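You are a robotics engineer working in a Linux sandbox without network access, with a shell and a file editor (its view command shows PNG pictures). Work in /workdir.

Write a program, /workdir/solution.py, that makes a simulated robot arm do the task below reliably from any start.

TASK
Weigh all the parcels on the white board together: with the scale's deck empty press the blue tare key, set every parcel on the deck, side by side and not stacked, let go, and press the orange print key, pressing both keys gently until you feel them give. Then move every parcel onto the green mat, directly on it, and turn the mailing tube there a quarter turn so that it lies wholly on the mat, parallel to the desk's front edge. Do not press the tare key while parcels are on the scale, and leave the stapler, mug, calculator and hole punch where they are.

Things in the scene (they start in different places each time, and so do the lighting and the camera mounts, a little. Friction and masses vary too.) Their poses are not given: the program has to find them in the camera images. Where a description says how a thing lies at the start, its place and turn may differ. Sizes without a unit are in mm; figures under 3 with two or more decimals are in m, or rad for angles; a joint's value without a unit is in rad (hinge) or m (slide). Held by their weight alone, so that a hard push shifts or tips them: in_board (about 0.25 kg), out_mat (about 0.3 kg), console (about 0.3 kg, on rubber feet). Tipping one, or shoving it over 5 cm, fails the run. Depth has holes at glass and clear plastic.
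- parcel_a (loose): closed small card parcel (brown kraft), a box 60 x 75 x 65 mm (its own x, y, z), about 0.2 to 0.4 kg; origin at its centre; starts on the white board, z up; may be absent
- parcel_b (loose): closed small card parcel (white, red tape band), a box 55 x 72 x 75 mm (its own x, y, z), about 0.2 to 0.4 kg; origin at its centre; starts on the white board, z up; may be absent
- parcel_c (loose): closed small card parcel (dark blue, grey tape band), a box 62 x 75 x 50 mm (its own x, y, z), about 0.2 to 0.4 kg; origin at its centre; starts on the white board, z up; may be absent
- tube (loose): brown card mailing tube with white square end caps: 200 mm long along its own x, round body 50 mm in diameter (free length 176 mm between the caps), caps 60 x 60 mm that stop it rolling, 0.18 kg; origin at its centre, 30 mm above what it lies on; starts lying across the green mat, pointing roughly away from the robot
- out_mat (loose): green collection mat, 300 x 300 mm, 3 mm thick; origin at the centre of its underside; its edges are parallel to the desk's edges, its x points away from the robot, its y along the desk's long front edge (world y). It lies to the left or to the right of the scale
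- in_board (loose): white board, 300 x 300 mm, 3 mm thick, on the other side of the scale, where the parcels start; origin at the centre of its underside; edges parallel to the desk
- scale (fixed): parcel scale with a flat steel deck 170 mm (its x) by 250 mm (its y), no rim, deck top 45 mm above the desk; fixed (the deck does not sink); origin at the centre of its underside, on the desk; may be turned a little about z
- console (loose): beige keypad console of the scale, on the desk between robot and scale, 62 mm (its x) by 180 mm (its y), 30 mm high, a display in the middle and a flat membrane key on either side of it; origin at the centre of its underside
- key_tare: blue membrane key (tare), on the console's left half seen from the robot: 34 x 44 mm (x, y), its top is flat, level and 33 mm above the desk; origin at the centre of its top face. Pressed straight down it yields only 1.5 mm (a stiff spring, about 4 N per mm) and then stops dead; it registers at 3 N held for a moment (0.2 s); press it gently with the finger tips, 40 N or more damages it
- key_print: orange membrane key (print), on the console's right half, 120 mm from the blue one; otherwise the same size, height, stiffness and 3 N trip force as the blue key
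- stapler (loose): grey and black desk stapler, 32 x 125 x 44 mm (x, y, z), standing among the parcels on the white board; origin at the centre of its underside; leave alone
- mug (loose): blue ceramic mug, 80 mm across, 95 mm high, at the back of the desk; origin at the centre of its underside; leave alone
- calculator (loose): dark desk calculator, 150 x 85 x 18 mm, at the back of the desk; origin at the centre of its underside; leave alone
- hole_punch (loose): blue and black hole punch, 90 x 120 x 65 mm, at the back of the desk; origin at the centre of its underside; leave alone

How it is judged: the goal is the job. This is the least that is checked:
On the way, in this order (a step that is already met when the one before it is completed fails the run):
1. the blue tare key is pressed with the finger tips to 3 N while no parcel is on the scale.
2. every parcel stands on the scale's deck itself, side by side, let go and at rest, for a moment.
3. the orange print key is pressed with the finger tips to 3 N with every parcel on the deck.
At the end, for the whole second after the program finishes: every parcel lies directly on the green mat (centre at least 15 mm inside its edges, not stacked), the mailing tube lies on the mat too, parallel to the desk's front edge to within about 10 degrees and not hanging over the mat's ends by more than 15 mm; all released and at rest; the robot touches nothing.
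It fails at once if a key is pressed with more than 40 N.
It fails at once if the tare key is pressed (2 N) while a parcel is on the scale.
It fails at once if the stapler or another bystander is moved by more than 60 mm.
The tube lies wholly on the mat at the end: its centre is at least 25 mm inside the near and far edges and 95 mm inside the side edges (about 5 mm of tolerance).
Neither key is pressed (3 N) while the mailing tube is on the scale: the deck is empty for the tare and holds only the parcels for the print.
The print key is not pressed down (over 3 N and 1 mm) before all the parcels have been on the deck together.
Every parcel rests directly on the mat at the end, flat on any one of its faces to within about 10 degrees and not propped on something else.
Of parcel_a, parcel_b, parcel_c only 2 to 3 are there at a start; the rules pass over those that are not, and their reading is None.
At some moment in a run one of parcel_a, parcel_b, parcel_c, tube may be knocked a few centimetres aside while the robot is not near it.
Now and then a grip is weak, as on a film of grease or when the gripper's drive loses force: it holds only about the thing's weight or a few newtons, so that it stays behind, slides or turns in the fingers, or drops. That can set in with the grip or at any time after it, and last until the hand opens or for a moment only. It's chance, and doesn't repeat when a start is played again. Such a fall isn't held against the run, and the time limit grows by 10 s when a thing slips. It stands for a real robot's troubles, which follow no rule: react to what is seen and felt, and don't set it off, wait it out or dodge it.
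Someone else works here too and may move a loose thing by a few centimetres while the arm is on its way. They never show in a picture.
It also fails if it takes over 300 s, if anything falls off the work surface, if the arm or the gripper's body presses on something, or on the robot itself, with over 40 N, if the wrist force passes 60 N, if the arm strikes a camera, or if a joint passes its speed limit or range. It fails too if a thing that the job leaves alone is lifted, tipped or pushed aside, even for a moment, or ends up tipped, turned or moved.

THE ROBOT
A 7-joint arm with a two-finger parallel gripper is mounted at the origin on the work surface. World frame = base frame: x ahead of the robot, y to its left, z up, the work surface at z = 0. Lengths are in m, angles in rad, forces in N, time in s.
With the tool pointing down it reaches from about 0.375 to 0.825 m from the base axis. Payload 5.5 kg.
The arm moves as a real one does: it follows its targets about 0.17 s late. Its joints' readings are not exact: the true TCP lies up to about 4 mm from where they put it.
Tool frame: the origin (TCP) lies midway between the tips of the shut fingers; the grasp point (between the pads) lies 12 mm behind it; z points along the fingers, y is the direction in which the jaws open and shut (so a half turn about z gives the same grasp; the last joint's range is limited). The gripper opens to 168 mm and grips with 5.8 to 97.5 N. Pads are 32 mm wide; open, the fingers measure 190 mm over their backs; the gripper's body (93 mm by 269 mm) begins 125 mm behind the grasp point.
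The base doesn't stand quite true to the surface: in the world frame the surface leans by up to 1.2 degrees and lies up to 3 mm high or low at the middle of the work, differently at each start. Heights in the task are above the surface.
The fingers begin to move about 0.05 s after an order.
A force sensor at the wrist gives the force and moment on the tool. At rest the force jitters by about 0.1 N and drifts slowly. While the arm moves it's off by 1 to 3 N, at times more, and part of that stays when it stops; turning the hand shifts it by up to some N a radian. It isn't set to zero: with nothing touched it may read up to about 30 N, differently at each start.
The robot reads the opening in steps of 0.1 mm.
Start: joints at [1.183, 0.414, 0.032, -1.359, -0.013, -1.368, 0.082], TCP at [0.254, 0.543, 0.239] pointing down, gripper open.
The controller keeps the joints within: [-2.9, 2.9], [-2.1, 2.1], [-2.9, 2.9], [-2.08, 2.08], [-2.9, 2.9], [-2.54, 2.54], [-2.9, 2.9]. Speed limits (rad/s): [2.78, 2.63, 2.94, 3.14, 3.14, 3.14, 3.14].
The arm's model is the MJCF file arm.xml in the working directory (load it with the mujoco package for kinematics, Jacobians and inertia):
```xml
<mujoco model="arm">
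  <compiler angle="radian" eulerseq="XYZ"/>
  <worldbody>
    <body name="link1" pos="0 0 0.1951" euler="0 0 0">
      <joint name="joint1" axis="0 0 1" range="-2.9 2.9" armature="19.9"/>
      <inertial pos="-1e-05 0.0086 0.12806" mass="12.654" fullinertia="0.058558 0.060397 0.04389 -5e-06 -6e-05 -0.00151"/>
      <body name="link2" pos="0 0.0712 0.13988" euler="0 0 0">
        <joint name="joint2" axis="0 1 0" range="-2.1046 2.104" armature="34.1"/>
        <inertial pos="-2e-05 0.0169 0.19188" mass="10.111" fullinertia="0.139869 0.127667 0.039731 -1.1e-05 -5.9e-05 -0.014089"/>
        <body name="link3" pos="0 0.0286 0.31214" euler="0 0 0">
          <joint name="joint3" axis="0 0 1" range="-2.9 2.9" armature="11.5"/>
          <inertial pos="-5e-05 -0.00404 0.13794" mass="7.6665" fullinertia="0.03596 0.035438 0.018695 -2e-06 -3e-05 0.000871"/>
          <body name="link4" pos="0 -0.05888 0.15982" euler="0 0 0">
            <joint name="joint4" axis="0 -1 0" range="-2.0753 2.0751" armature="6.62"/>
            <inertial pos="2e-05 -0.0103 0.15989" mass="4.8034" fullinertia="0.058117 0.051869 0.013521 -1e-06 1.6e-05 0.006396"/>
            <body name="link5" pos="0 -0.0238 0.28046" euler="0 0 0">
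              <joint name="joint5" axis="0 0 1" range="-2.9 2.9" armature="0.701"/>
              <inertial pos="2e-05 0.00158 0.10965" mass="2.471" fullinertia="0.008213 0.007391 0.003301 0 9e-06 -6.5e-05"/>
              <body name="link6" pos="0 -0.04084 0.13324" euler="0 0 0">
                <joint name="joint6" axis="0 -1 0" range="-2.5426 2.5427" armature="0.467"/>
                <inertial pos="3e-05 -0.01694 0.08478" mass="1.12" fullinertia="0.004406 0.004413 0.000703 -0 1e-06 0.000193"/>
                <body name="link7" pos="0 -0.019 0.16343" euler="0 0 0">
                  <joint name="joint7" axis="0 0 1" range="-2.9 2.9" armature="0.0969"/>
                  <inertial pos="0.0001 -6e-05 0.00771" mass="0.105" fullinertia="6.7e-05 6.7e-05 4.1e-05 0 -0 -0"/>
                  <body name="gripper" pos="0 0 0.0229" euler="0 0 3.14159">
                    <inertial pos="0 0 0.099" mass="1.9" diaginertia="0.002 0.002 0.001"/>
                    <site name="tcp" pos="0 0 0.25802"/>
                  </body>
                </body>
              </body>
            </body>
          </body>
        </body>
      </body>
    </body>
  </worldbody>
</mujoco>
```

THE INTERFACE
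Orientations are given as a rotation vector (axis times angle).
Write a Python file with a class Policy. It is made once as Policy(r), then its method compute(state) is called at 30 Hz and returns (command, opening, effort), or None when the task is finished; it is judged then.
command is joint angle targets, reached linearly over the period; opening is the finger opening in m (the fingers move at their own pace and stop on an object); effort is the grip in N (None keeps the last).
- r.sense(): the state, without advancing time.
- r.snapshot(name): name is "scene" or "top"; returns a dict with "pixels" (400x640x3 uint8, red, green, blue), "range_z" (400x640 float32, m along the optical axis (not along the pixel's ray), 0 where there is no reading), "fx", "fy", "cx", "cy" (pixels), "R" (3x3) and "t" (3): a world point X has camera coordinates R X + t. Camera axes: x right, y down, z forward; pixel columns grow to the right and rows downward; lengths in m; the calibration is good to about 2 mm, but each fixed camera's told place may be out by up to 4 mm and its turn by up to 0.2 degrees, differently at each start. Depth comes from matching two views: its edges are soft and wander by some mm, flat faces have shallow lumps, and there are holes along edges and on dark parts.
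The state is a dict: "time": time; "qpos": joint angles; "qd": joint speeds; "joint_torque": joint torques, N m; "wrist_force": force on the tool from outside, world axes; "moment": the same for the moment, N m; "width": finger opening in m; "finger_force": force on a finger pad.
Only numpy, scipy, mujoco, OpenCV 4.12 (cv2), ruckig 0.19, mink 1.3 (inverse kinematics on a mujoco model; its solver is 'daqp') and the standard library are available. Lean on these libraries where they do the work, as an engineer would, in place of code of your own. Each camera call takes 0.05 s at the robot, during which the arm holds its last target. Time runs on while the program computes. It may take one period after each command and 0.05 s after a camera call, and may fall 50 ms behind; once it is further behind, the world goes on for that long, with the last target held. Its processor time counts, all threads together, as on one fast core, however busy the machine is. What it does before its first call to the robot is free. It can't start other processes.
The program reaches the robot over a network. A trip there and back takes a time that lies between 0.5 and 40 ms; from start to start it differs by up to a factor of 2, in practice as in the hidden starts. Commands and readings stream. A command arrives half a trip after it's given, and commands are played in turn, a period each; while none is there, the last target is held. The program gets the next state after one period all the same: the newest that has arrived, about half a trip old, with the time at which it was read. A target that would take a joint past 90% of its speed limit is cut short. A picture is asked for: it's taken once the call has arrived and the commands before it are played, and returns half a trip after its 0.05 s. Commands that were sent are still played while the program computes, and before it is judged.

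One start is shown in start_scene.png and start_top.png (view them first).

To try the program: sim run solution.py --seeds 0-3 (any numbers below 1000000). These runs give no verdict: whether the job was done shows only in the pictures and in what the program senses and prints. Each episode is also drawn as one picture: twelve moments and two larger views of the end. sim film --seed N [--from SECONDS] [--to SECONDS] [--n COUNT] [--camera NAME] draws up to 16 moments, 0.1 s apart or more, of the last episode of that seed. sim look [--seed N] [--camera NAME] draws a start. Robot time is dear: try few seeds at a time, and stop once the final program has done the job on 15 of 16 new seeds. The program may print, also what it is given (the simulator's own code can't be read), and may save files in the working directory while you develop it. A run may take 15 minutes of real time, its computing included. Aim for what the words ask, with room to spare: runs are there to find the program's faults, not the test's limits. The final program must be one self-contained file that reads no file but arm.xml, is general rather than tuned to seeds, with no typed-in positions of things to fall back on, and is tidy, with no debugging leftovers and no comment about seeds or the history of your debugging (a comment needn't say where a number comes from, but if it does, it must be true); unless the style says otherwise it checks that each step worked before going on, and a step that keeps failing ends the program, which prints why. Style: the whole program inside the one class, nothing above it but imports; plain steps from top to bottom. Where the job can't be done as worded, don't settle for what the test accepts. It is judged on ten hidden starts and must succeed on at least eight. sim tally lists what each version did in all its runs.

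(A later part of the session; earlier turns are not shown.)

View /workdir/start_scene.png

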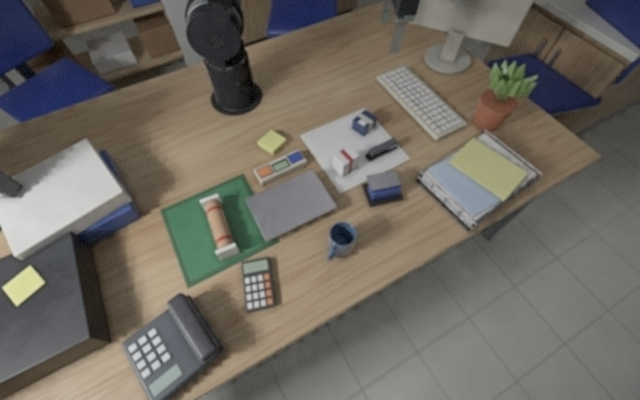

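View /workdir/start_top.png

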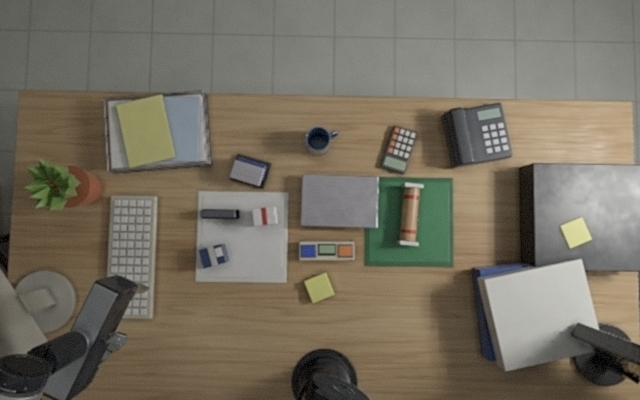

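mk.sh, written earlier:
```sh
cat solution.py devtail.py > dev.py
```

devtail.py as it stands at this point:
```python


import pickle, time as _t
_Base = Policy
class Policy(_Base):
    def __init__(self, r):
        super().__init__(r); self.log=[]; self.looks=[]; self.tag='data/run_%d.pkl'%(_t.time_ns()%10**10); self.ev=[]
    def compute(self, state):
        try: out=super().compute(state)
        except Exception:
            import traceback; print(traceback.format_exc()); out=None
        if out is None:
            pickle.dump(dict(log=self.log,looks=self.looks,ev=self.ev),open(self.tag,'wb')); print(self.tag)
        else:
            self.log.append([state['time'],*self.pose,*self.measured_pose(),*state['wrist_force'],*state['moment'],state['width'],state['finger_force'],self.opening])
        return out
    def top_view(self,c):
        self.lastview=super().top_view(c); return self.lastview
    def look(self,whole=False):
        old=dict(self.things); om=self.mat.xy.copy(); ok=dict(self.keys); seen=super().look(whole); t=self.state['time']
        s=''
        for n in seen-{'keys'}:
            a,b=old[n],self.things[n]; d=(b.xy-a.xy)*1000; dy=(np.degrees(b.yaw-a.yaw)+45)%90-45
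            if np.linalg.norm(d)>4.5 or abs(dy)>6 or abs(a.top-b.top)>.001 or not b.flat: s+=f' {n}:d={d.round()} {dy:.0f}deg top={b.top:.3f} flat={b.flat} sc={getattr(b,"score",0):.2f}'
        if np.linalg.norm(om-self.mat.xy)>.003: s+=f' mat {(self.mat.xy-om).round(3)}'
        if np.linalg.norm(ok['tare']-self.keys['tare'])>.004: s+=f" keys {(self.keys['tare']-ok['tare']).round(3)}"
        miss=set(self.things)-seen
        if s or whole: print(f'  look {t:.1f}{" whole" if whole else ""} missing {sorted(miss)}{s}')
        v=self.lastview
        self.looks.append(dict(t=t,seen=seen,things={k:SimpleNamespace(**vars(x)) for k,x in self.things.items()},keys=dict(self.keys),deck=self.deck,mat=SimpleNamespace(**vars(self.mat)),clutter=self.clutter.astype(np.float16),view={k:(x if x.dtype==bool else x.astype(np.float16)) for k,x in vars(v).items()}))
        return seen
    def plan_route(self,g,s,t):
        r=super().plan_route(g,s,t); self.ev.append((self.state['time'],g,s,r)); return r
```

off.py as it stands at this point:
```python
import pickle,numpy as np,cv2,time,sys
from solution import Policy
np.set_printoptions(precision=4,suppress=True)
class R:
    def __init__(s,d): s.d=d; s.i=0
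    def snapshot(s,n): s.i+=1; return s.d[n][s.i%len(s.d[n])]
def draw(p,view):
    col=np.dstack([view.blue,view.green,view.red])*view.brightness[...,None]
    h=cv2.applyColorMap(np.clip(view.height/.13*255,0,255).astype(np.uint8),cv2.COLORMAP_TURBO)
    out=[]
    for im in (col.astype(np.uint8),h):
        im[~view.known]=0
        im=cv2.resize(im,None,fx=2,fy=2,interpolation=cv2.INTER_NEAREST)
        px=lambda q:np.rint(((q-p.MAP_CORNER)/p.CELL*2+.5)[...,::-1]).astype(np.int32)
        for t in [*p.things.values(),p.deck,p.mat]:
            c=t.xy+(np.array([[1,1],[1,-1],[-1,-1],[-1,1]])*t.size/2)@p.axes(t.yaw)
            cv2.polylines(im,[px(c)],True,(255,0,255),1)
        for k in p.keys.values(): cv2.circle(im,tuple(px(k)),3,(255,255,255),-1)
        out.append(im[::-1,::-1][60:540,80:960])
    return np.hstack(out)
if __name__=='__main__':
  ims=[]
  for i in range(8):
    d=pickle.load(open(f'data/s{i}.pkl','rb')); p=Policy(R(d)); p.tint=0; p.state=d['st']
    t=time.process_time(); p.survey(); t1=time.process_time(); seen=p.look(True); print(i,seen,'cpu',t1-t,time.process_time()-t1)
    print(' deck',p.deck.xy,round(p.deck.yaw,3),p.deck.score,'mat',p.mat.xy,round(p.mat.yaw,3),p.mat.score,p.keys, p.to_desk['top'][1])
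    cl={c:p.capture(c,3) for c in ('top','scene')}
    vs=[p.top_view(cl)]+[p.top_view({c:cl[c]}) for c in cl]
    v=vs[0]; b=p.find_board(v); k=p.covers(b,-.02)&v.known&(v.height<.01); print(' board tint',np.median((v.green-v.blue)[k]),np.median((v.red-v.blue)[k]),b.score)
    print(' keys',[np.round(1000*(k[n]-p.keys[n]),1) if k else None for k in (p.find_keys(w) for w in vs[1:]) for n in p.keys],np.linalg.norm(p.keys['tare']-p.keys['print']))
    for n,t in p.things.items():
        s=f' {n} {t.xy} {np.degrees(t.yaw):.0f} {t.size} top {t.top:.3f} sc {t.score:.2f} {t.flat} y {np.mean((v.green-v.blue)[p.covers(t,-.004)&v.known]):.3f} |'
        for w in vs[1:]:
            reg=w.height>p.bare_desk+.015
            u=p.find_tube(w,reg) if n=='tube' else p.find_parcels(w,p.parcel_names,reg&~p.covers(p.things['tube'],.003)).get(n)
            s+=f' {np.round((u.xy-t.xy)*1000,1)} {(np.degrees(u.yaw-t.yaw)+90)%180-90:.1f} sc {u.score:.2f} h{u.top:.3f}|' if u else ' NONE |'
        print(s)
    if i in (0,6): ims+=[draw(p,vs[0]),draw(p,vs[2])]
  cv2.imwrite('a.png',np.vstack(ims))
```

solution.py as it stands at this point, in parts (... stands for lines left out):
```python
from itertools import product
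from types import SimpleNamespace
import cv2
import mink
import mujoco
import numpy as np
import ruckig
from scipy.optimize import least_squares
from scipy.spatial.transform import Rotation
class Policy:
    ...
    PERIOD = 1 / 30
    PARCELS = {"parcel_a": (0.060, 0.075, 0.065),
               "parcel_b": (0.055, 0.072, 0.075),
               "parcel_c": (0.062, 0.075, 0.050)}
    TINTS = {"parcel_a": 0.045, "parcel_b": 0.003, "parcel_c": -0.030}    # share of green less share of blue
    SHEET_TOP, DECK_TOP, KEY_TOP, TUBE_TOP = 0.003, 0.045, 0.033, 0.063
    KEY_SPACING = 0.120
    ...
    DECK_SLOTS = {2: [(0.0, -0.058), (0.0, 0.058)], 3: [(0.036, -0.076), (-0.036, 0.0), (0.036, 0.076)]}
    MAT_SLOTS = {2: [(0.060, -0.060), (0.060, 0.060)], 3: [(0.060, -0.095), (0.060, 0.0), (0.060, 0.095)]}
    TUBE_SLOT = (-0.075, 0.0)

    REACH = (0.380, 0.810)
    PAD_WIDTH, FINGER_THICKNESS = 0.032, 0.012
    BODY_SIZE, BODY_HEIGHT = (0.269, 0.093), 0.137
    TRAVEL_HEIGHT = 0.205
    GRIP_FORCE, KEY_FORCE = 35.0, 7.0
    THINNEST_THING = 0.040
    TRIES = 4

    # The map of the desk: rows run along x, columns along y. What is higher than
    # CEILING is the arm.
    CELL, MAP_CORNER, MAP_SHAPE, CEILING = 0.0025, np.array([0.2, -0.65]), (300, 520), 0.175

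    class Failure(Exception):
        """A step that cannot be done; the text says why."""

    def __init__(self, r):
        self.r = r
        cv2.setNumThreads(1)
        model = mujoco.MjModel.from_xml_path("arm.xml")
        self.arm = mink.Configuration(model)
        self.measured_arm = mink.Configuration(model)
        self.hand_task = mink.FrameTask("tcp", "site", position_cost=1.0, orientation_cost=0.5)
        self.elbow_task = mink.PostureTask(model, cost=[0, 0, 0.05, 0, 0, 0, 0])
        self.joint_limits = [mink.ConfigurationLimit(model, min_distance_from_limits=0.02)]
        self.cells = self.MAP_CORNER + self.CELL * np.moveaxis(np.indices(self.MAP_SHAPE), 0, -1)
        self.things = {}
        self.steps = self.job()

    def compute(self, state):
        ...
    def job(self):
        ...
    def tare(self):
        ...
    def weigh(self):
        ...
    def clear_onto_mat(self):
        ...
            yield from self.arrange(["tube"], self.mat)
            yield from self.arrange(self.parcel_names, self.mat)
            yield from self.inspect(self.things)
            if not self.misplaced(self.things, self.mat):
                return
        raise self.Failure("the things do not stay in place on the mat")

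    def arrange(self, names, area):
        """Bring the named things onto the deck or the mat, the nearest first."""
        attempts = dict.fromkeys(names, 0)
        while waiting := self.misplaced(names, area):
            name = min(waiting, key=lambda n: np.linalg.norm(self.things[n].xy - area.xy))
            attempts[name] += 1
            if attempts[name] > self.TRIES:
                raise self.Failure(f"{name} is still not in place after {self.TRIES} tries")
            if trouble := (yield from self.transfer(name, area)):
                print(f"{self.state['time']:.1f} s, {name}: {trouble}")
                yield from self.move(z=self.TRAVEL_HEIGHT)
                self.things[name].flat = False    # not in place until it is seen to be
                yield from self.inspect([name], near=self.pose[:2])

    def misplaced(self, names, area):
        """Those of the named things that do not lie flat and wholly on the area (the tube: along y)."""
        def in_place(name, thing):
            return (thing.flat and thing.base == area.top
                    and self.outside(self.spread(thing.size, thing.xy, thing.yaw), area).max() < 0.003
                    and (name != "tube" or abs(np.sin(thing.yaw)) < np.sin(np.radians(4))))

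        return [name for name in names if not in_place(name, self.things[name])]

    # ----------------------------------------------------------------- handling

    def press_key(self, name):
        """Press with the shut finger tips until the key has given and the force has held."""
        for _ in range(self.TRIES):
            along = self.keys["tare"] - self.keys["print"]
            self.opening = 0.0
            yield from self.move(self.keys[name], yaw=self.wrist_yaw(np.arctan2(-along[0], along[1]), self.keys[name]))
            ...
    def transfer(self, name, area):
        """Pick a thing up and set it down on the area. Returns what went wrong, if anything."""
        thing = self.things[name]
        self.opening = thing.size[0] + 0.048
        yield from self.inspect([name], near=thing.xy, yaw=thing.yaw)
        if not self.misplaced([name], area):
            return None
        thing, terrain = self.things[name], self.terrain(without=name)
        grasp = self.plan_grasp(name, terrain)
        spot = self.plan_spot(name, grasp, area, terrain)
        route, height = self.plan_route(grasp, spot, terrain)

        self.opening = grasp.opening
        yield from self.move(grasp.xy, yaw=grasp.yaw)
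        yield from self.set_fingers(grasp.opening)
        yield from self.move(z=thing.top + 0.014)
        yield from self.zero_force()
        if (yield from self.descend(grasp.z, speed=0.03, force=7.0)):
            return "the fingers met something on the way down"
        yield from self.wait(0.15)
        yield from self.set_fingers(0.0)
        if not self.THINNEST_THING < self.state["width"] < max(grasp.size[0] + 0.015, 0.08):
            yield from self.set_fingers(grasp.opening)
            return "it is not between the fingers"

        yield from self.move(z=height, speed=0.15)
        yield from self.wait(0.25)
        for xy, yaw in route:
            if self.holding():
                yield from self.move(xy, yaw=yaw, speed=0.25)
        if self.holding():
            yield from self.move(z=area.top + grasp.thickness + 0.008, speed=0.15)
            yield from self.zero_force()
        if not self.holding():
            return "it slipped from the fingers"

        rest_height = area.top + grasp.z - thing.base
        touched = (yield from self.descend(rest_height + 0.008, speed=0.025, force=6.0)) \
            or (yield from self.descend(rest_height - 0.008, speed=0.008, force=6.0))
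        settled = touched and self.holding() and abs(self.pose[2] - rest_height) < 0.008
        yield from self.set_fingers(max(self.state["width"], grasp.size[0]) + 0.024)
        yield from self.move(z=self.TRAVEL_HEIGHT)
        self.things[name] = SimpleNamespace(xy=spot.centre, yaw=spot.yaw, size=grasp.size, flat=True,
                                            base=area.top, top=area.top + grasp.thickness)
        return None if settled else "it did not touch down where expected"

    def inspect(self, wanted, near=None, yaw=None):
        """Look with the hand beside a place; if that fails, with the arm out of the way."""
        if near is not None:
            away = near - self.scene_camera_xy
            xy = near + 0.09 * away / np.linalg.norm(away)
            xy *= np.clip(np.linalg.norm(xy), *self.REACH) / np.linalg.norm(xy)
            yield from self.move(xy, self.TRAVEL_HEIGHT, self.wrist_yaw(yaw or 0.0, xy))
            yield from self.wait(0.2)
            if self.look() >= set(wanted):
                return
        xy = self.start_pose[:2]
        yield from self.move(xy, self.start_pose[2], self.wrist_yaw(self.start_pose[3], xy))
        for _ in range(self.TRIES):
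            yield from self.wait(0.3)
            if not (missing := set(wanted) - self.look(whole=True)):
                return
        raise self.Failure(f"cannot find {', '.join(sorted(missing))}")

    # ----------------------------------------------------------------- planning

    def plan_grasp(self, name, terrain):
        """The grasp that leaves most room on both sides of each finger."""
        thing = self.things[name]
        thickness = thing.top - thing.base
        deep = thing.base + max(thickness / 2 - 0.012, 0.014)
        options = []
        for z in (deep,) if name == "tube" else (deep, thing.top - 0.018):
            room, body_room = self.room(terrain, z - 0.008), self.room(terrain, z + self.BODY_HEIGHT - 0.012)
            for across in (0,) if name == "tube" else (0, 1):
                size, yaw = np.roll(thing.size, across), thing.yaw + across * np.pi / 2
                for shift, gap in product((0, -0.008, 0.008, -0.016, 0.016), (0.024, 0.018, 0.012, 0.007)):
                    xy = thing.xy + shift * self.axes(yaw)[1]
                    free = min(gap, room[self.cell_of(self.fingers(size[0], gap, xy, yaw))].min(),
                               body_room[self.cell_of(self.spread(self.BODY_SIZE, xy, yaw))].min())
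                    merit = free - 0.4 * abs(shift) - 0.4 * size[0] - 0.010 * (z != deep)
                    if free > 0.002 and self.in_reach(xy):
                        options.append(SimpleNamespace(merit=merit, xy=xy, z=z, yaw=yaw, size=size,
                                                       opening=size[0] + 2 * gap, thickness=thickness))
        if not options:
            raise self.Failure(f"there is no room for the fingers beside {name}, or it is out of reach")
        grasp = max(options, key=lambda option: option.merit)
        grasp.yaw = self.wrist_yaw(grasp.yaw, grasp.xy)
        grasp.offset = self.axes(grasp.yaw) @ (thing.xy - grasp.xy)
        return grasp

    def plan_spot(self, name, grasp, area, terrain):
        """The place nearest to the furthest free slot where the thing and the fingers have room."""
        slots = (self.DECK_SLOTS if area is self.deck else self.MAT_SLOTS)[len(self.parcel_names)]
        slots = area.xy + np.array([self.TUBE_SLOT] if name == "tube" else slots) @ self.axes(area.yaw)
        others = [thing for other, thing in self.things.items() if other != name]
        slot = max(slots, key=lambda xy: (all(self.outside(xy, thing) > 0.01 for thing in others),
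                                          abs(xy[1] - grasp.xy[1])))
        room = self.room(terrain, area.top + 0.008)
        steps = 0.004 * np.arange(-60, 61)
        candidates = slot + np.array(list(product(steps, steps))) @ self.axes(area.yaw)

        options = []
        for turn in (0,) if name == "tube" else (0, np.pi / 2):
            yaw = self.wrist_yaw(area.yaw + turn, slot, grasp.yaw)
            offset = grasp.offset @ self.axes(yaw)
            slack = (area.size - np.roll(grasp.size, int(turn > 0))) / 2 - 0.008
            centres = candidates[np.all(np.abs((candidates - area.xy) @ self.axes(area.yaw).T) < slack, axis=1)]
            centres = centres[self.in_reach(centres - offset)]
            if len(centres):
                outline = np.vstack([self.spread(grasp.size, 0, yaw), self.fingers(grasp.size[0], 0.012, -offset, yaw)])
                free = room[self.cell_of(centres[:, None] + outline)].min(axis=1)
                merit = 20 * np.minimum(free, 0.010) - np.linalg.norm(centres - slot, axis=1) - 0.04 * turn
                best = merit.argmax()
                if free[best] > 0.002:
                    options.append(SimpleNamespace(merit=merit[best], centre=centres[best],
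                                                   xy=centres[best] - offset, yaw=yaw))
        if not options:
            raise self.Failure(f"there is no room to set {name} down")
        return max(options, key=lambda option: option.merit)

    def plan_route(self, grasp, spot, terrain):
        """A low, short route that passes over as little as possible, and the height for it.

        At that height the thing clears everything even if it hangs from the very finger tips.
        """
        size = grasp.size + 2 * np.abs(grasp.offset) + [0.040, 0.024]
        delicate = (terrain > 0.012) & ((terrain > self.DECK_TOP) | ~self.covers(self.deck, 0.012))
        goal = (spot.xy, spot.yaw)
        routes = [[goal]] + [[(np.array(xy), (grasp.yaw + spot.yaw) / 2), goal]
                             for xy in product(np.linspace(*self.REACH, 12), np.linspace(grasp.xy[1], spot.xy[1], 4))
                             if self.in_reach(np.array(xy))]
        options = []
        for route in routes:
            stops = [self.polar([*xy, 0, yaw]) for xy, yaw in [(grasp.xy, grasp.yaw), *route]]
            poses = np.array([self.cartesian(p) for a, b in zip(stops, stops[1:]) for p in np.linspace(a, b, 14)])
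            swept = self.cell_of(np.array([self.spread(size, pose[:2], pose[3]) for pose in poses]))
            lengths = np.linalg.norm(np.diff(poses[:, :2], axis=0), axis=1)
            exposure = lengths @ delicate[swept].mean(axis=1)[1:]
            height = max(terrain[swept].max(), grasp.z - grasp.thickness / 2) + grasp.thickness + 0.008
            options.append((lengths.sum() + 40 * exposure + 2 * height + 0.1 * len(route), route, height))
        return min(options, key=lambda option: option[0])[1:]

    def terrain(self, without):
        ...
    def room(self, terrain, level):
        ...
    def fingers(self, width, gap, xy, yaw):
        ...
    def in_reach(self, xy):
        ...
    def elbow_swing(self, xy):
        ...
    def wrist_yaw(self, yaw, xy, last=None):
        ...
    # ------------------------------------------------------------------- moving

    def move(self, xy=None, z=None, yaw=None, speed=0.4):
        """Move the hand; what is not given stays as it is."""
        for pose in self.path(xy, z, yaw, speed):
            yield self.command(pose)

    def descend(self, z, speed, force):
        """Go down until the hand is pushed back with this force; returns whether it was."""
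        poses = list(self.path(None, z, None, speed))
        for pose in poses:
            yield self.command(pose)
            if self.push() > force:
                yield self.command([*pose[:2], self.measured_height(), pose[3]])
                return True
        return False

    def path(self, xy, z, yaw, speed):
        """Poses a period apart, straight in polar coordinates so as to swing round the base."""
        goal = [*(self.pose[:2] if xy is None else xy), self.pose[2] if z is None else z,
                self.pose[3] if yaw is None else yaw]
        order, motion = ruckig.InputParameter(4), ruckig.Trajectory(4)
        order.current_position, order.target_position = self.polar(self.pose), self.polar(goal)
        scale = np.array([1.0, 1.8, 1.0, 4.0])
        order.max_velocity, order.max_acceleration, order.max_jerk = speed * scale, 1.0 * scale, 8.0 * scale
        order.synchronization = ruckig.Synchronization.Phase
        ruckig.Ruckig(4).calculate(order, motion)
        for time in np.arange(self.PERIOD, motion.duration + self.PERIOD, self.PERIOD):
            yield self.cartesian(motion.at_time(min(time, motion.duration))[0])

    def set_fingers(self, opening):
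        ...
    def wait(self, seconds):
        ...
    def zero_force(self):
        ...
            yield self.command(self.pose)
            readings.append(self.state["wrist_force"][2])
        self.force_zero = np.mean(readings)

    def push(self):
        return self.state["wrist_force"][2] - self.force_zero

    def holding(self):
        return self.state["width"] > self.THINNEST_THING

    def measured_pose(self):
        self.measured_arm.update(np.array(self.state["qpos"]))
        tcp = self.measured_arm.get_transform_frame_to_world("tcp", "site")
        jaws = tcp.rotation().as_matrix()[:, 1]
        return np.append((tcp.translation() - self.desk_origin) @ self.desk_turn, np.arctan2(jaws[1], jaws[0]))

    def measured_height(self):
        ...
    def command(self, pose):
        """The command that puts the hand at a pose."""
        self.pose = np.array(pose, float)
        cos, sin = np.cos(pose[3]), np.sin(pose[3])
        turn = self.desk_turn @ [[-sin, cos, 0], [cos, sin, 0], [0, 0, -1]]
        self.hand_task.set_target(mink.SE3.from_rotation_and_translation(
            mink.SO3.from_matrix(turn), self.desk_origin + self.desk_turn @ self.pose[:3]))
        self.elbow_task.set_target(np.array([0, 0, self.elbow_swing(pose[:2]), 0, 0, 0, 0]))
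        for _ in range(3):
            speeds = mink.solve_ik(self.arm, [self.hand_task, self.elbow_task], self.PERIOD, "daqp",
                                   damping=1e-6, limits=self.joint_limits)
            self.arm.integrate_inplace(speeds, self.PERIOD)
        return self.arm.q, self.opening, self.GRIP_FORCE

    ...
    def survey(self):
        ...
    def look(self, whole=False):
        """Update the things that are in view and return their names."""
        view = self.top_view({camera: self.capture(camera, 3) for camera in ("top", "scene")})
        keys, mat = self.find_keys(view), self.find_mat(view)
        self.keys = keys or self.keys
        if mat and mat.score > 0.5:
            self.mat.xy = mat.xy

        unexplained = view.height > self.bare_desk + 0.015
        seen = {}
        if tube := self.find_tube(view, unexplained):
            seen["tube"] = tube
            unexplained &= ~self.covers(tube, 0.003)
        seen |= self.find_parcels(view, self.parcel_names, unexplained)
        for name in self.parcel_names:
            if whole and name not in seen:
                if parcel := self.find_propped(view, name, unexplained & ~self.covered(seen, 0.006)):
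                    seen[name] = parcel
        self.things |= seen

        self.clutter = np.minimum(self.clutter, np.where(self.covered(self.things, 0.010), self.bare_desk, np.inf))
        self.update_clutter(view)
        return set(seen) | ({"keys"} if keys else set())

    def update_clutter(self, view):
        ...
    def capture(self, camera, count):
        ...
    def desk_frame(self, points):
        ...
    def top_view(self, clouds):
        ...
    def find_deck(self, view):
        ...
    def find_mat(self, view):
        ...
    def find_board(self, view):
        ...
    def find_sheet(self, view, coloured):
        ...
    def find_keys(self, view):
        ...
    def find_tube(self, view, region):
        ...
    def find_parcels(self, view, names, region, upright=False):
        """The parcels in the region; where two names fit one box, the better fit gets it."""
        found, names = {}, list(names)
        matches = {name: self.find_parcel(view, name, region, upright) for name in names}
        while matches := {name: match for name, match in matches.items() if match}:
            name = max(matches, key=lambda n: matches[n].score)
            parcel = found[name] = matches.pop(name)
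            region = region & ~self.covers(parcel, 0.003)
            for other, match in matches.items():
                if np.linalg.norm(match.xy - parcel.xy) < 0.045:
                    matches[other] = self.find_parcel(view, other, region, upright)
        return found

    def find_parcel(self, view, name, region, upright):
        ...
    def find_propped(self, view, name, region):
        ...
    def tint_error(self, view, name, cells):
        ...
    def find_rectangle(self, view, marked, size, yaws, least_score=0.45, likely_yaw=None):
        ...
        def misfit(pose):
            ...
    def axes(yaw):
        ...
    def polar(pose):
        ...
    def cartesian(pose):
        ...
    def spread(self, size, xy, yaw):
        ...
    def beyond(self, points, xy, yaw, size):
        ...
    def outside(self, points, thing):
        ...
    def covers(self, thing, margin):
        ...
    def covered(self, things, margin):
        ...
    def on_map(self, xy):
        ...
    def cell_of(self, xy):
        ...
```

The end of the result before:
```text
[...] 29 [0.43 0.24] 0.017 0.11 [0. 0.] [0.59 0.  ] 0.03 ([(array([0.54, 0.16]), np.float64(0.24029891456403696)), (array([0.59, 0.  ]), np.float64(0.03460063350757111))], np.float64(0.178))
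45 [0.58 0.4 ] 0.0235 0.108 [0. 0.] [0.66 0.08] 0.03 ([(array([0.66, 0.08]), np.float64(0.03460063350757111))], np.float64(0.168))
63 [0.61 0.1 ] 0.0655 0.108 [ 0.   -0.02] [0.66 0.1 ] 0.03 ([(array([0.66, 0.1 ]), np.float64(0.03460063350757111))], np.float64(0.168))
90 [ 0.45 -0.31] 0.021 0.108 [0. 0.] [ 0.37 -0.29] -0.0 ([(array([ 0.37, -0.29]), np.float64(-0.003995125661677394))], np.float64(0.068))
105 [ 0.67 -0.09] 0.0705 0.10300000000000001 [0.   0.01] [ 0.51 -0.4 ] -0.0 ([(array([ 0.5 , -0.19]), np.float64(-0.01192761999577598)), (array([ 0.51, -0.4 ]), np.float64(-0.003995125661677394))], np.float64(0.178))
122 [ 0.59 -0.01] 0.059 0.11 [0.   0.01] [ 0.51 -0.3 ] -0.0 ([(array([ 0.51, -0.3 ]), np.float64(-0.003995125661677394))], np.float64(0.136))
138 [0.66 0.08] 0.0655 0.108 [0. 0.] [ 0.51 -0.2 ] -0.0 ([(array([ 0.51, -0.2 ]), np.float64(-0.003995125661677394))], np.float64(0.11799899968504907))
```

```bash
cd /workdir; cat > lat.py <<'E'
import pickle,numpy as np,sys
np.set_printoptions(precision=1,suppress=True,linewidth=200)
d=pickle.load(open(sys.argv[1],'rb')); L=np.array(d['log'])
same=np.r_[False,np.linalg.norm(np.diff(L[:,1:3],axis=0),axis=1)<1e-7]
i=0
while i<len(L):
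    j=i
    while j<len(L) and same[j]: j+=1
    if j-i>60:
        S=L[i+12:j]; e=(S[:,5:7]-S[:,1:3])*1e3; n=np.linalg.norm(e,axis=1); zmin=S[:,7].min(); k=S[:,7]<zmin+.05; m=np.argmax(n*k)
        print(f'{S[0,0]:.0f}s max {n.max():.1f}  low-zone {e[m]} at t={S[m,0]:.1f} z+{(S[m,7]-zmin)*1e3:.0f}')
    i=j+1
E
python lat.py data/run_7215928642.pkl
cat > show.py <<'E'
import pickle,sys,numpy as np,cv2
from types import SimpleNamespace as NS
from off import draw,Policy
d=pickle.load(open(sys.argv[1],'rb')); p=Policy(None); ims=[]
print([round(l['t']) for l in d['looks']])
for t in map(float,sys.argv[2:]):
    l=min(d['looks'],key=lambda l:abs(l['t']-t)); p.things,p.keys,p.deck,p.mat=l['things'],l['keys'],l['deck'],l['mat']
    im=draw(p,NS(**{k:(x if x.dtype==bool else x.astype(np.float32)) for k,x in l['view'].items()})).copy()
    cv2.putText(im,f"{l['t']:.1f} {sorted(l['seen'])}",(5,20),0,.6,(255,255,255),2); ims.append(im)
cv2.imwrite('a.png',np.vstack(ims))
E
python show.py data/run_7215928642.pkl 60.7 63 105 122
```

View /workdir/a.png

```text
5s max 3.2  low-zone [-2.8 -0.3] at t=11.0 z+4
16s max 4.4  low-zone [-4.  -1.7] at t=19.9 z+9
23s max 3.9  low-zone [-3.9  0.4] at t=26.6 z+6
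31s max 4.9  low-zone [-4.3 -2.4] at t=35.0 z+6
39s max 4.4  low-zone [-4.4 -0. ] at t=42.8 z+7
47s max 4.2  low-zone [-3.5 -2.3] at t=51.4 z+9
54s max 4.0  low-zone [-3.9 -0.4] at t=58.7 z+6
65s max 3.9  low-zone [-3.9 -0.5] at t=69.0 z+6
71s max 4.0  low-zone [-3.9 -0.7] at t=75.6 z+6
80s max 3.2  low-zone [-2.8  0.3] at t=85.1 z+4
93s max 4.6  low-zone [-3.9  2.4] at t=96.5 z+6
99s max 5.1  low-zone [-4.   3.2] at t=103.1 z+8
108s max 3.7  low-zone [-3.7  0.3] at t=111.5 z+5
115s max 4.6  low-zone [-3.7  2.7] at t=119.8 z+11
125s max 4.1  low-zone [-4.1 -0.1] at t=128.7 z+6
131s max 4.9  low-zone [-4.3  2.4] at t=135.6 z+12
141s max 3.8  low-zone [-3.7 -0.4] at t=144.5 z+5
147s max 4.8  low-zone [-4.5  1.8] at t=151.4 z+7
[3, 13, 29, 45, 61, 63, 78, 87, 90, 105, 122, 138, 155]
```

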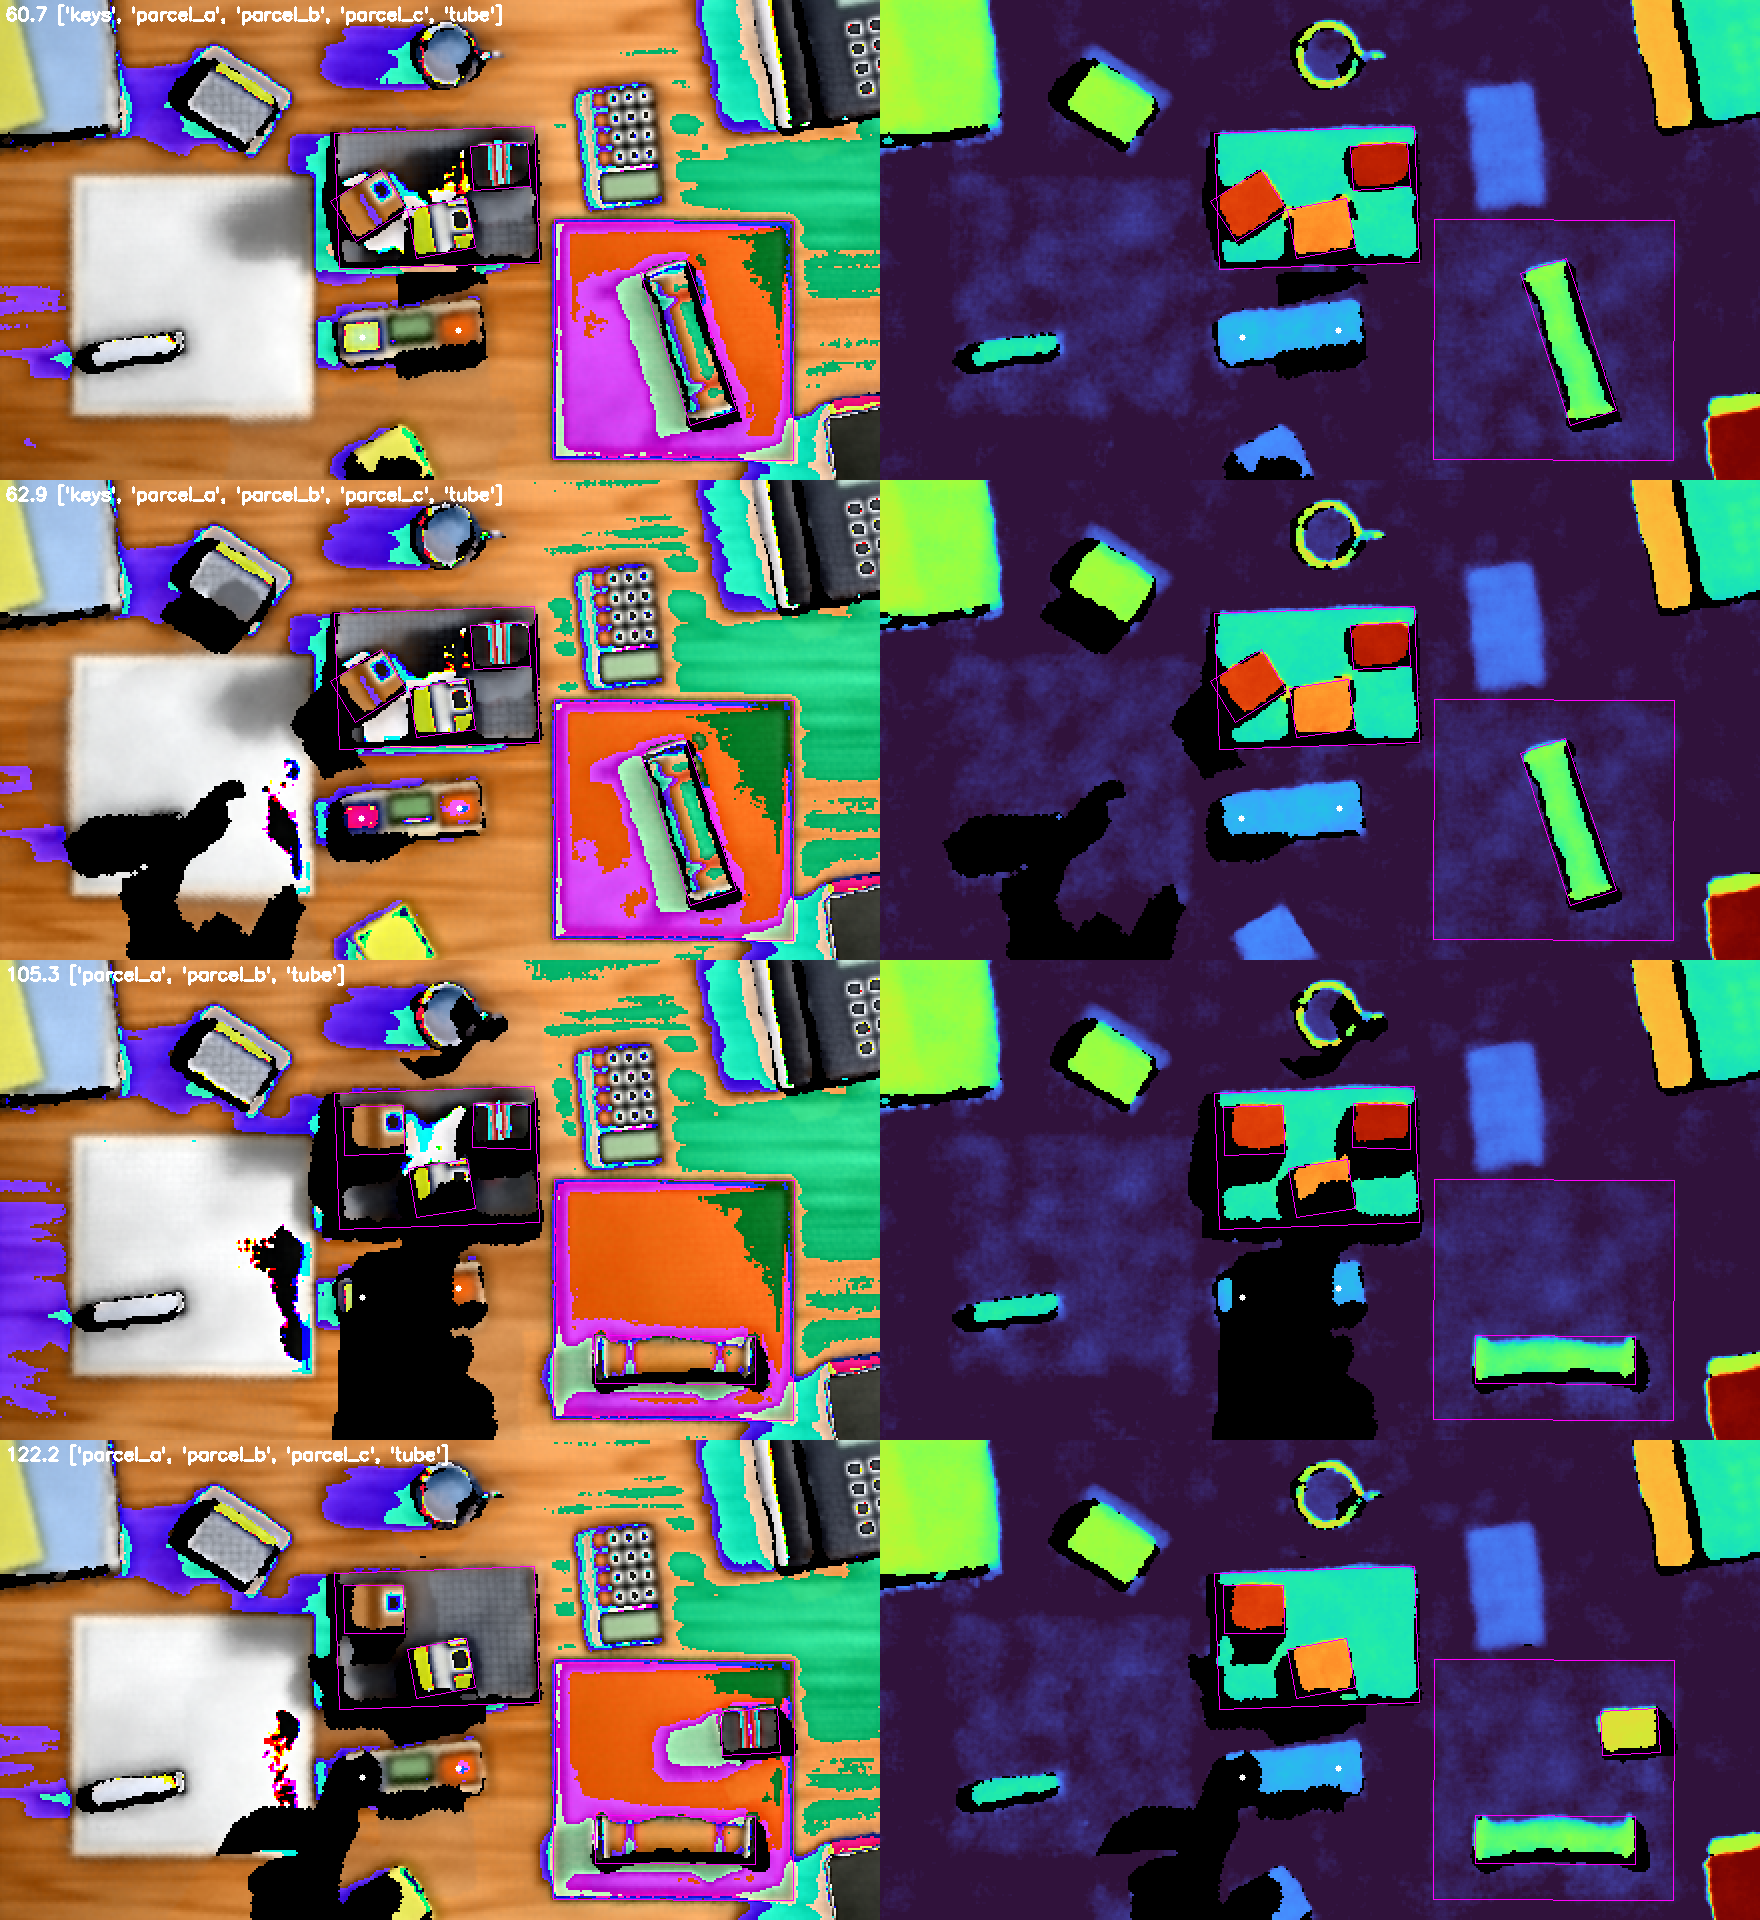

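```bash
cd /workdir; sed -i 's/\*view.brightness\[...,None\]$/*view.brightness[...,None]\/3/' off.py; python - <<'E'
s=open('solution.py').read()
def rep(a,b):
    global s
    assert a in s,a
    s=s.replace(a,b)
def between(a,b,new):
    global s
    i=s.index(a); j=s.index(b,i); s=s[:i]+new+s[j:]
rep('''    GRIP_FORCE, KEY_FORCE = 35.0, 7.0
''','''    FIRM_GRIP, LIGHT_GRIP = 30.0, 12.0
    KEY_FORCE, KEY_TRAVEL = 7.0, 0.0015
    # The arm is stiff and answers late: only at CREEP does it stop softly on meeting something.
    CREEP, CONTACT_FORCE = 0.008, 6.0
''')
rep('''        """A step that cannot be done; the text says why."""
''','''        """A step that cannot be done; it ends the program."""

    class Setback(Exception):
        """A try at moving a thing that went wrong; another try follows."""

    class NoRoom(Setback):
        """There is no free place to set a thing down."""
''')
rep("self.things = {}\n","self.things = {}\n        self.grip = self.FIRM_GRIP\n")
rep("self.opening, self.GRIP_FORCE","self.opening, self.grip")
between('    def arrange(','    def misplaced','''    def arrange(self, names, area):
        """Bring the named things onto the deck or the mat, the nearest first."""
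        tries, in_the_way = dict.fromkeys(names, 0), None
        while waiting := self.misplaced(names, area):
            name = min(waiting, key=lambda n: (tries[n], np.linalg.norm(self.things[n].xy - area.xy)))
            tries[name] += 1
            if tries[name] > self.TRIES:
                raise self.Failure(f"{name} is still not in place after {self.TRIES} tries")
            name, in_the_way = in_the_way or name, None
            try:
                grasp = yield from self.pick_up(name, area)
                spot = yield from self.carry(name, grasp, area)
                yield from self.set_down(name, grasp, spot, area)
            except self.Setback as why:
                print(f"{self.state['time']:.1f} s, {name}: {why}")
                yield from self.move(z=self.TRAVEL_HEIGHT, speed=0.2)
                yield from self.inspect([name], near=self.pose[:2])
                if isinstance(why, self.NoRoom):
                    in_the_way = self.most_astray(area, but=name)

''')
rep('''    # ----------------------------------------------------------------- handling
''','''    def most_astray(self, area, but):
        """Of the things on the area, the one furthest from any slot of its own."""
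        there = [name for name, thing in self.things.items() if name != but and self.outside(thing.xy, area) < 0]
        return max(there, default=None,
                   key=lambda name: np.linalg.norm(self.slots(name, area) - self.things[name].xy, axis=1).min())

    # ----------------------------------------------------------------- handling
''')
between('            feel = []','    def inspect(','''            touch_height = self.measured_height()
            while self.push() < self.KEY_FORCE and self.pose[2] > self.KEY_TOP - 0.014:
                speed = np.interp(self.push(), [0.5, 2.5, self.KEY_FORCE], [0.005, 0.002, 0.0007])
                yield self.command(self.pose - [0, 0, speed * self.PERIOD, 0])
                if self.push() < 1.5:
                    touch_height = self.measured_height()
            held = []
            for _ in range(15):
                yield self.command(self.pose)
                held.append(self.push())
            bottom = self.measured_height()
            give = touch_height - bottom

            yield from self.move(z=self.pose[2] + 0.010, speed=0.05)
            yield from self.wait(0.3)
            force = min(held) - max(self.push(), 0)
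            yield from self.move(z=self.TRAVEL_HEIGHT)
            print(f"{self.state['time']:.1f} s, {name} key: {force:.1f} N, gave {1000 * give:.1f} mm")
            if force > 4.0 and give > 0.4 * self.KEY_TRAVEL:
                # The touch tells the desk's height better than the cameras do.
                error = bottom - (self.KEY_TOP - self.KEY_TRAVEL)
                self.desk_origin[2] += error
                self.pose[2] -= error
                return
            yield from self.inspect(["keys"], near=self.keys[name])
        raise self.Failure(f"the {name} key does not give")

    def pick_up(self, name, area):
        """Take a fresh look at a thing, grip it and lift it to carrying height. Returns the grasp."""
        thing = self.things[name]
        self.opening, self.grip = thing.size[0] + 0.048, self.FIRM_GRIP
        yield from self.inspect([name], near=thing.xy, yaw=thing.yaw)
        thing = self.things[name]
        grasp = self.plan_grasp(name)
        _, height = self.plan_route(name, grasp, self.plan_spot(name, grasp, area))

        self.opening = grasp.opening
        yield from self.move(grasp.xy, yaw=grasp.yaw)
        yield from self.set_fingers(grasp.opening)
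        yield from self.move(z=thing.top + (0.007 if thing.flat else 0.020), speed=0.2)
        yield from self.zero_force()
        if (yield from self.descend(thing.top - 0.005, self.CREEP)) \\
                or (yield from self.descend(grasp.z, 0.035 if thing.flat else self.CREEP)):
            yield self.command(self.pose + [0, 0, 0.003, 0])
            raise self.Setback("the fingers met something on the way down")
        yield from self.wait(0.2)

        yield from self.set_fingers(0.0)
        self.held_width = self.state["width"]
        if not self.THINNEST_THING < self.held_width < self.THICKEST_THING:
            yield from self.set_fingers(grasp.opening)
            raise self.Setback("it is not squarely between the fingers")
        if self.state["finger_force"] < self.grip / 2:
            yield from self.set_fingers(grasp.opening)
            raise self.Setback("the grip is weak")
        yield from self.move(z=height, speed=0.15)
        yield from self.wait(0.2)
        self.check_hold()
        return grasp

    def carry(self, name, grasp, area):
        """Look whether the place is still free and carry the thing over it. Returns the spot."""
        self.look(held=name)
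        try:
            spot = self.plan_spot(name, grasp, area)
        except self.NoRoom:
            thing = self.things[name]
            back = SimpleNamespace(centre=thing.xy, yaw=grasp.yaw)
            yield from self.set_down(name, grasp, back, SimpleNamespace(top=thing.base))
            raise
        route, height = self.plan_route(name, grasp, spot)
        yield from self.move(z=max(height, self.pose[2]), speed=0.15)
        for xy, yaw in route:
            self.check_hold()
            yield from self.move(xy, yaw=yaw, speed=0.25)
        return spot

    def set_down(self, name, grasp, spot, area):
        """Lower the thing until it is felt to stand, let go and rise."""
        top, rest_height = area.top + grasp.thickness, area.top + grasp.z - self.things[name].base
        self.check_hold()
        yield from self.move(z=top + 0.006, speed=0.15)
        self.grip = self.LIGHT_GRIP    # should it touch down early, it slides in the fingers rather than jams
        yield from self.zero_force()
        for z, speed in ((top - 0.003, self.CREEP), (rest_height + 0.005, 0.035), (rest_height - 0.007, self.CREEP)):
            if touched := (yield from self.descend(z, speed, holding=True)):
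                break
        expected = touched and abs(self.pose[2] - rest_height) < 0.007
        yield from self.set_fingers(self.state["width"] + 0.024)
        self.things[name] = SimpleNamespace(xy=spot.centre, yaw=spot.yaw, size=grasp.size, flat=True,
                                            base=area.top, top=top)
        if not expected:
            raise self.Setback("it did not touch down where expected")
        yield from self.move(z=self.TRAVEL_HEIGHT, speed=0.2)

    def check_hold(self):
        """With nothing between them, the fingers close and feel no force."""
        width, force = self.state["width"], self.state["finger_force"]
        if width < self.THINNEST_THING or (width < self.held_width - 0.004 and force < 0.1):
            raise self.Setback("it slipped from the fingers")

''')
rep("THINNEST_THING = 0.040","THINNEST_THING, THICKEST_THING = 0.040, 0.082")
rep('''    def plan_grasp(self, name, terrain):''','''    def plan_grasp(self, name):''')
rep('''        thing = self.things[name]
        thickness =''','''        thing, terrain = self.things[name], self.terrain(without=name)
        thickness =''')
rep('''raise self.Failure(f"there is no room for the fingers beside {name}, or it is out of reach")''','''raise self.Setback("there is no room for the fingers, or it is out of reach")''')
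between('    def plan_spot(','        steps = 0.004','''    def slots(self, name, area):
        layout = (self.DECK_SLOTS if area is self.deck else self.MAT_SLOTS)[len(self.parcel_names)]
        return area.xy + np.array([self.TUBE_SLOT] if name == "tube" else layout) @ self.axes(area.yaw)

    def plan_spot(self, name, grasp, area):
        """The place nearest to the furthest free slot where the thing and the fingers have room."""
        others = [thing for other, thing in self.things.items() if other != name]
        slot = max(self.slots(name, area),
                   key=lambda xy: (min(0.03, *(self.outside(xy, thing) for thing in others)), abs(xy[1] - grasp.xy[1])))
        room = self.room(self.terrain(without=name), area.top + 0.008)
''')
rep('''raise self.Failure(f"there is no room to set {name} down")''','''raise self.NoRoom("there is no room to set it down")''')
rep("def plan_route(self, grasp, spot, terrain):","def plan_route(self, name, grasp, spot):")
rep("        size = grasp.size + 2 *","        terrain = self.terrain(without=name)\n        size = grasp.size + 2 *")
between('    def descend(','    def path(','''    def descend(self, z, speed, holding=False):
        """Go down to z or until the hand is pushed back; returns whether it was."""
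        for pose in self.path(None, z, None, speed):
            yield self.command(pose)
            if holding:
                self.check_hold()
            if self.push() > self.CONTACT_FORCE:
                yield self.command([*pose[:2], self.measured_height(), pose[3]])
                return True
        return False

''')
rep('''        order.max_velocity, order.max_acceleration, order.max_jerk = speed * scale, 1.0 * scale, 8.0 * scale
''','''        order.max_velocity = speed * scale
        order.max_acceleration, order.max_jerk = 2.5 * max(speed, 0.15) * scale, 10 * max(speed, 0.15) * scale
''')
between('    def holding(','    def measured_pose','')
between('    def look(','        keys, mat =','''    def look(self, whole=False, held=None):
        """Update the things that are in view and return their names. whole: nothing is hidden by the arm."""
        view = self.top_view({camera: self.capture(camera, 2) for camera in ("top", "scene")})
        if held:
            view.known &= np.linalg.norm(self.cells - self.pose[:2], axis=-1) > (0.125 if held == "tube" else 0.085)
''')
rep("if tube := self.find_tube(view, unexplained):",'if held != "tube" and (tube := self.find_tube(view, unexplained)):')
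rep("self.find_parcels(view, self.parcel_names, unexplained)","self.find_parcels(view, [name for name in self.parcel_names if name != held], unexplained)")
rep("found, names = {}, list(names)","found = {}")
open('solution.py','w').write(s)
d=open('devtail.py').read()
d=d.replace("def look(self,whole=False):","def look(self,whole=False,held=None):").replace("super().look(whole)","super().look(whole,held)")
d=d.replace("plan_route(self,g,s,t)","plan_route(self,n,g,s)").replace("plan_route(g,s,t)","plan_route(n,g,s)")
open('devtail.py','w').write(d)
E
sh mk.sh; time sim run dev.py --seeds 1-4
```

```text
seed 1: ran (188.57 s, 16.43 s of it while the program computed)
  peaks (forces smoothed over 0.04 s; joint_speed as a share of its limit): {'wrist_N': 18.33, 'joint_speed': 0.63}; upsets: ['parcel_c knocked at 44.2 s']
  printed:
    12.7 s, tare key: 8.5 N, gave 1.4 mm
      look 23.3 missing ['parcel_b', 'parcel_c'] parcel_a:d=[ 3. -1.] -7deg top=0.068 flat=True sc=0.75
      look 55.8 missing [] parcel_c:d=[-43.  65.] 3deg top=0.053 flat=True sc=0.83 parcel_a:d=[ 2. -4.] 7deg top=0.110 flat=True sc=1.04
      look 76.9 missing [] parcel_c:d=[ 3. -7.] -1deg top=0.095 flat=True sc=1.02
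    86.1 s, print key: 9.3 N, gave 1.2 mm
      look 109.7 missing [] tube:d=[1. 6.] 1deg top=0.063 flat=True sc=0.82
    118.6 s, parcel_b: it slipped from the fingers
      look 145.0 missing [] parcel_a:d=[ 2. -1.] -9deg top=0.068 flat=True sc=0.96
      look 186.2 whole missing []
    Done at 186.2 s
    data/run_7025568624.pkl
seed 2: ran (131.32 s, 11.38 s of it while the program computed)
  peaks (forces smoothed over 0.04 s; joint_speed as a share of its limit): {'wrist_N': 23.58, 'joint_speed': 0.57}; upsets: ['console was moved 19 mm at 6.3 s', 'tube knocked at 58.8 s']
  printed:
    13.9 s, tare key: 8.9 N, gave 1.3 mm
      look 15.6 missing [] keys [ 0.016 -0.009]
      look 35.0 missing [] parcel_c:d=[ 7. -6.] -0deg top=0.095 flat=True sc=1.07
    64.2 s, print key: 9.3 N, gave 1.2 mm
      look 65.3 missing [] tube:d=[-29.  40.] 0deg top=0.063 flat=True sc=0.90
      look 87.6 missing [] tube:d=[ 6. -6.] -0deg top=0.063 flat=True sc=0.83
      look 106.8 missing [] parcel_c:d=[ 5. -2.] -2deg top=0.053 flat=True sc=1.03
    122.5 s, parcel_b: it did not touch down where expected
      look 125.0 missing [] parcel_b:d=[ 5. -4.] 2deg top=0.078 flat=True sc=0.86
      look 129.1 whole missing []
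    Done at 129.1 s
    data/run_7018152678.pkl
seed 3: ran (180.14 s, 19.72 s of it while the program computed)
  peaks (forces smoothed over 0.04 s; joint_speed as a share of its limit): {'wrist_N': 19.43, 'joint_speed': 0.61}; upsets: ['console was moved 25 mm at 2.7 s', 'tube knocked at 36.8 s']
  printed:
      look 3.4 missing [] keys [-0.013  0.022]
    13.5 s, tare key: 11.0 N, gave 1.3 mm
      look 35.1 missing [] parcel_c:d=[3. 5.] 1deg top=0.095 flat=True sc=0.96 parcel_b:d=[ 0. -0.] -1deg top=0.075 flat=True sc=0.77
      look 44.8 missing ['parcel_b'] tube:d=[-22.  75.] -1deg top=0.063 flat=True sc=0.80
      look 57.1 missing [] parcel_b:d=[4. 5.] -3deg top=0.117 flat=True sc=0.91
    75.5 s, parcel_a: it did not touch down where expected
      look 77.9 missing [] parcel_a:d=[3. 4.] 3deg top=0.110 flat=True sc=0.94
    89.8 s, print key: 10.8 N, gave 1.3 mm
      look 113.8 missing ['tube'] mat [-0.    -0.003]
      look 135.4 missing [] tube:d=[ 4. -4.] 2deg top=0.063 flat=True sc=0.48
      look 156.6 missing [] parcel_b:d=[3. 5.] 3deg top=0.075 flat=True sc=0.94
      look 177.1 whole missing [] parcel_a:d=[3. 5.] -1deg top=0.068 flat=True sc=1.03
    Done at 177.1 s
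    data/run_7019812083.pkl
seed 4: ran (180.42 s, 16.0 s of it while the program computed)
  peaks (forces smoothed over 0.04 s; joint_speed as a share of its limit): {'wrist_N': 19.31, 'joint_speed': 0.63}
  printed:
    13.6 s, tare key: 9.4 N, gave 1.3 mm
      look 37.2 missing [] parcel_a:d=[-0. -5.] -0deg top=0.110 flat=True sc=1.00
    90.0 s, print key: 10.2 N, gave 1.3 mm
      look 178.0 whole missing []
    Done at 178.0 s
    data/run_7018654036.pkl
seed 1 drawn, picture: /workdir/pics/film_13_1.png
seed 2 drawn, picture: /workdir/pics/film_13_2.png
seed 3 drawn, picture: /workdir/pics/film_13_3.png
seed 4 drawn, picture: /workdir/pics/film_13_4.png
4 run

real	5m41.324s
user	0m0.034s
sys	0m0.026s
```

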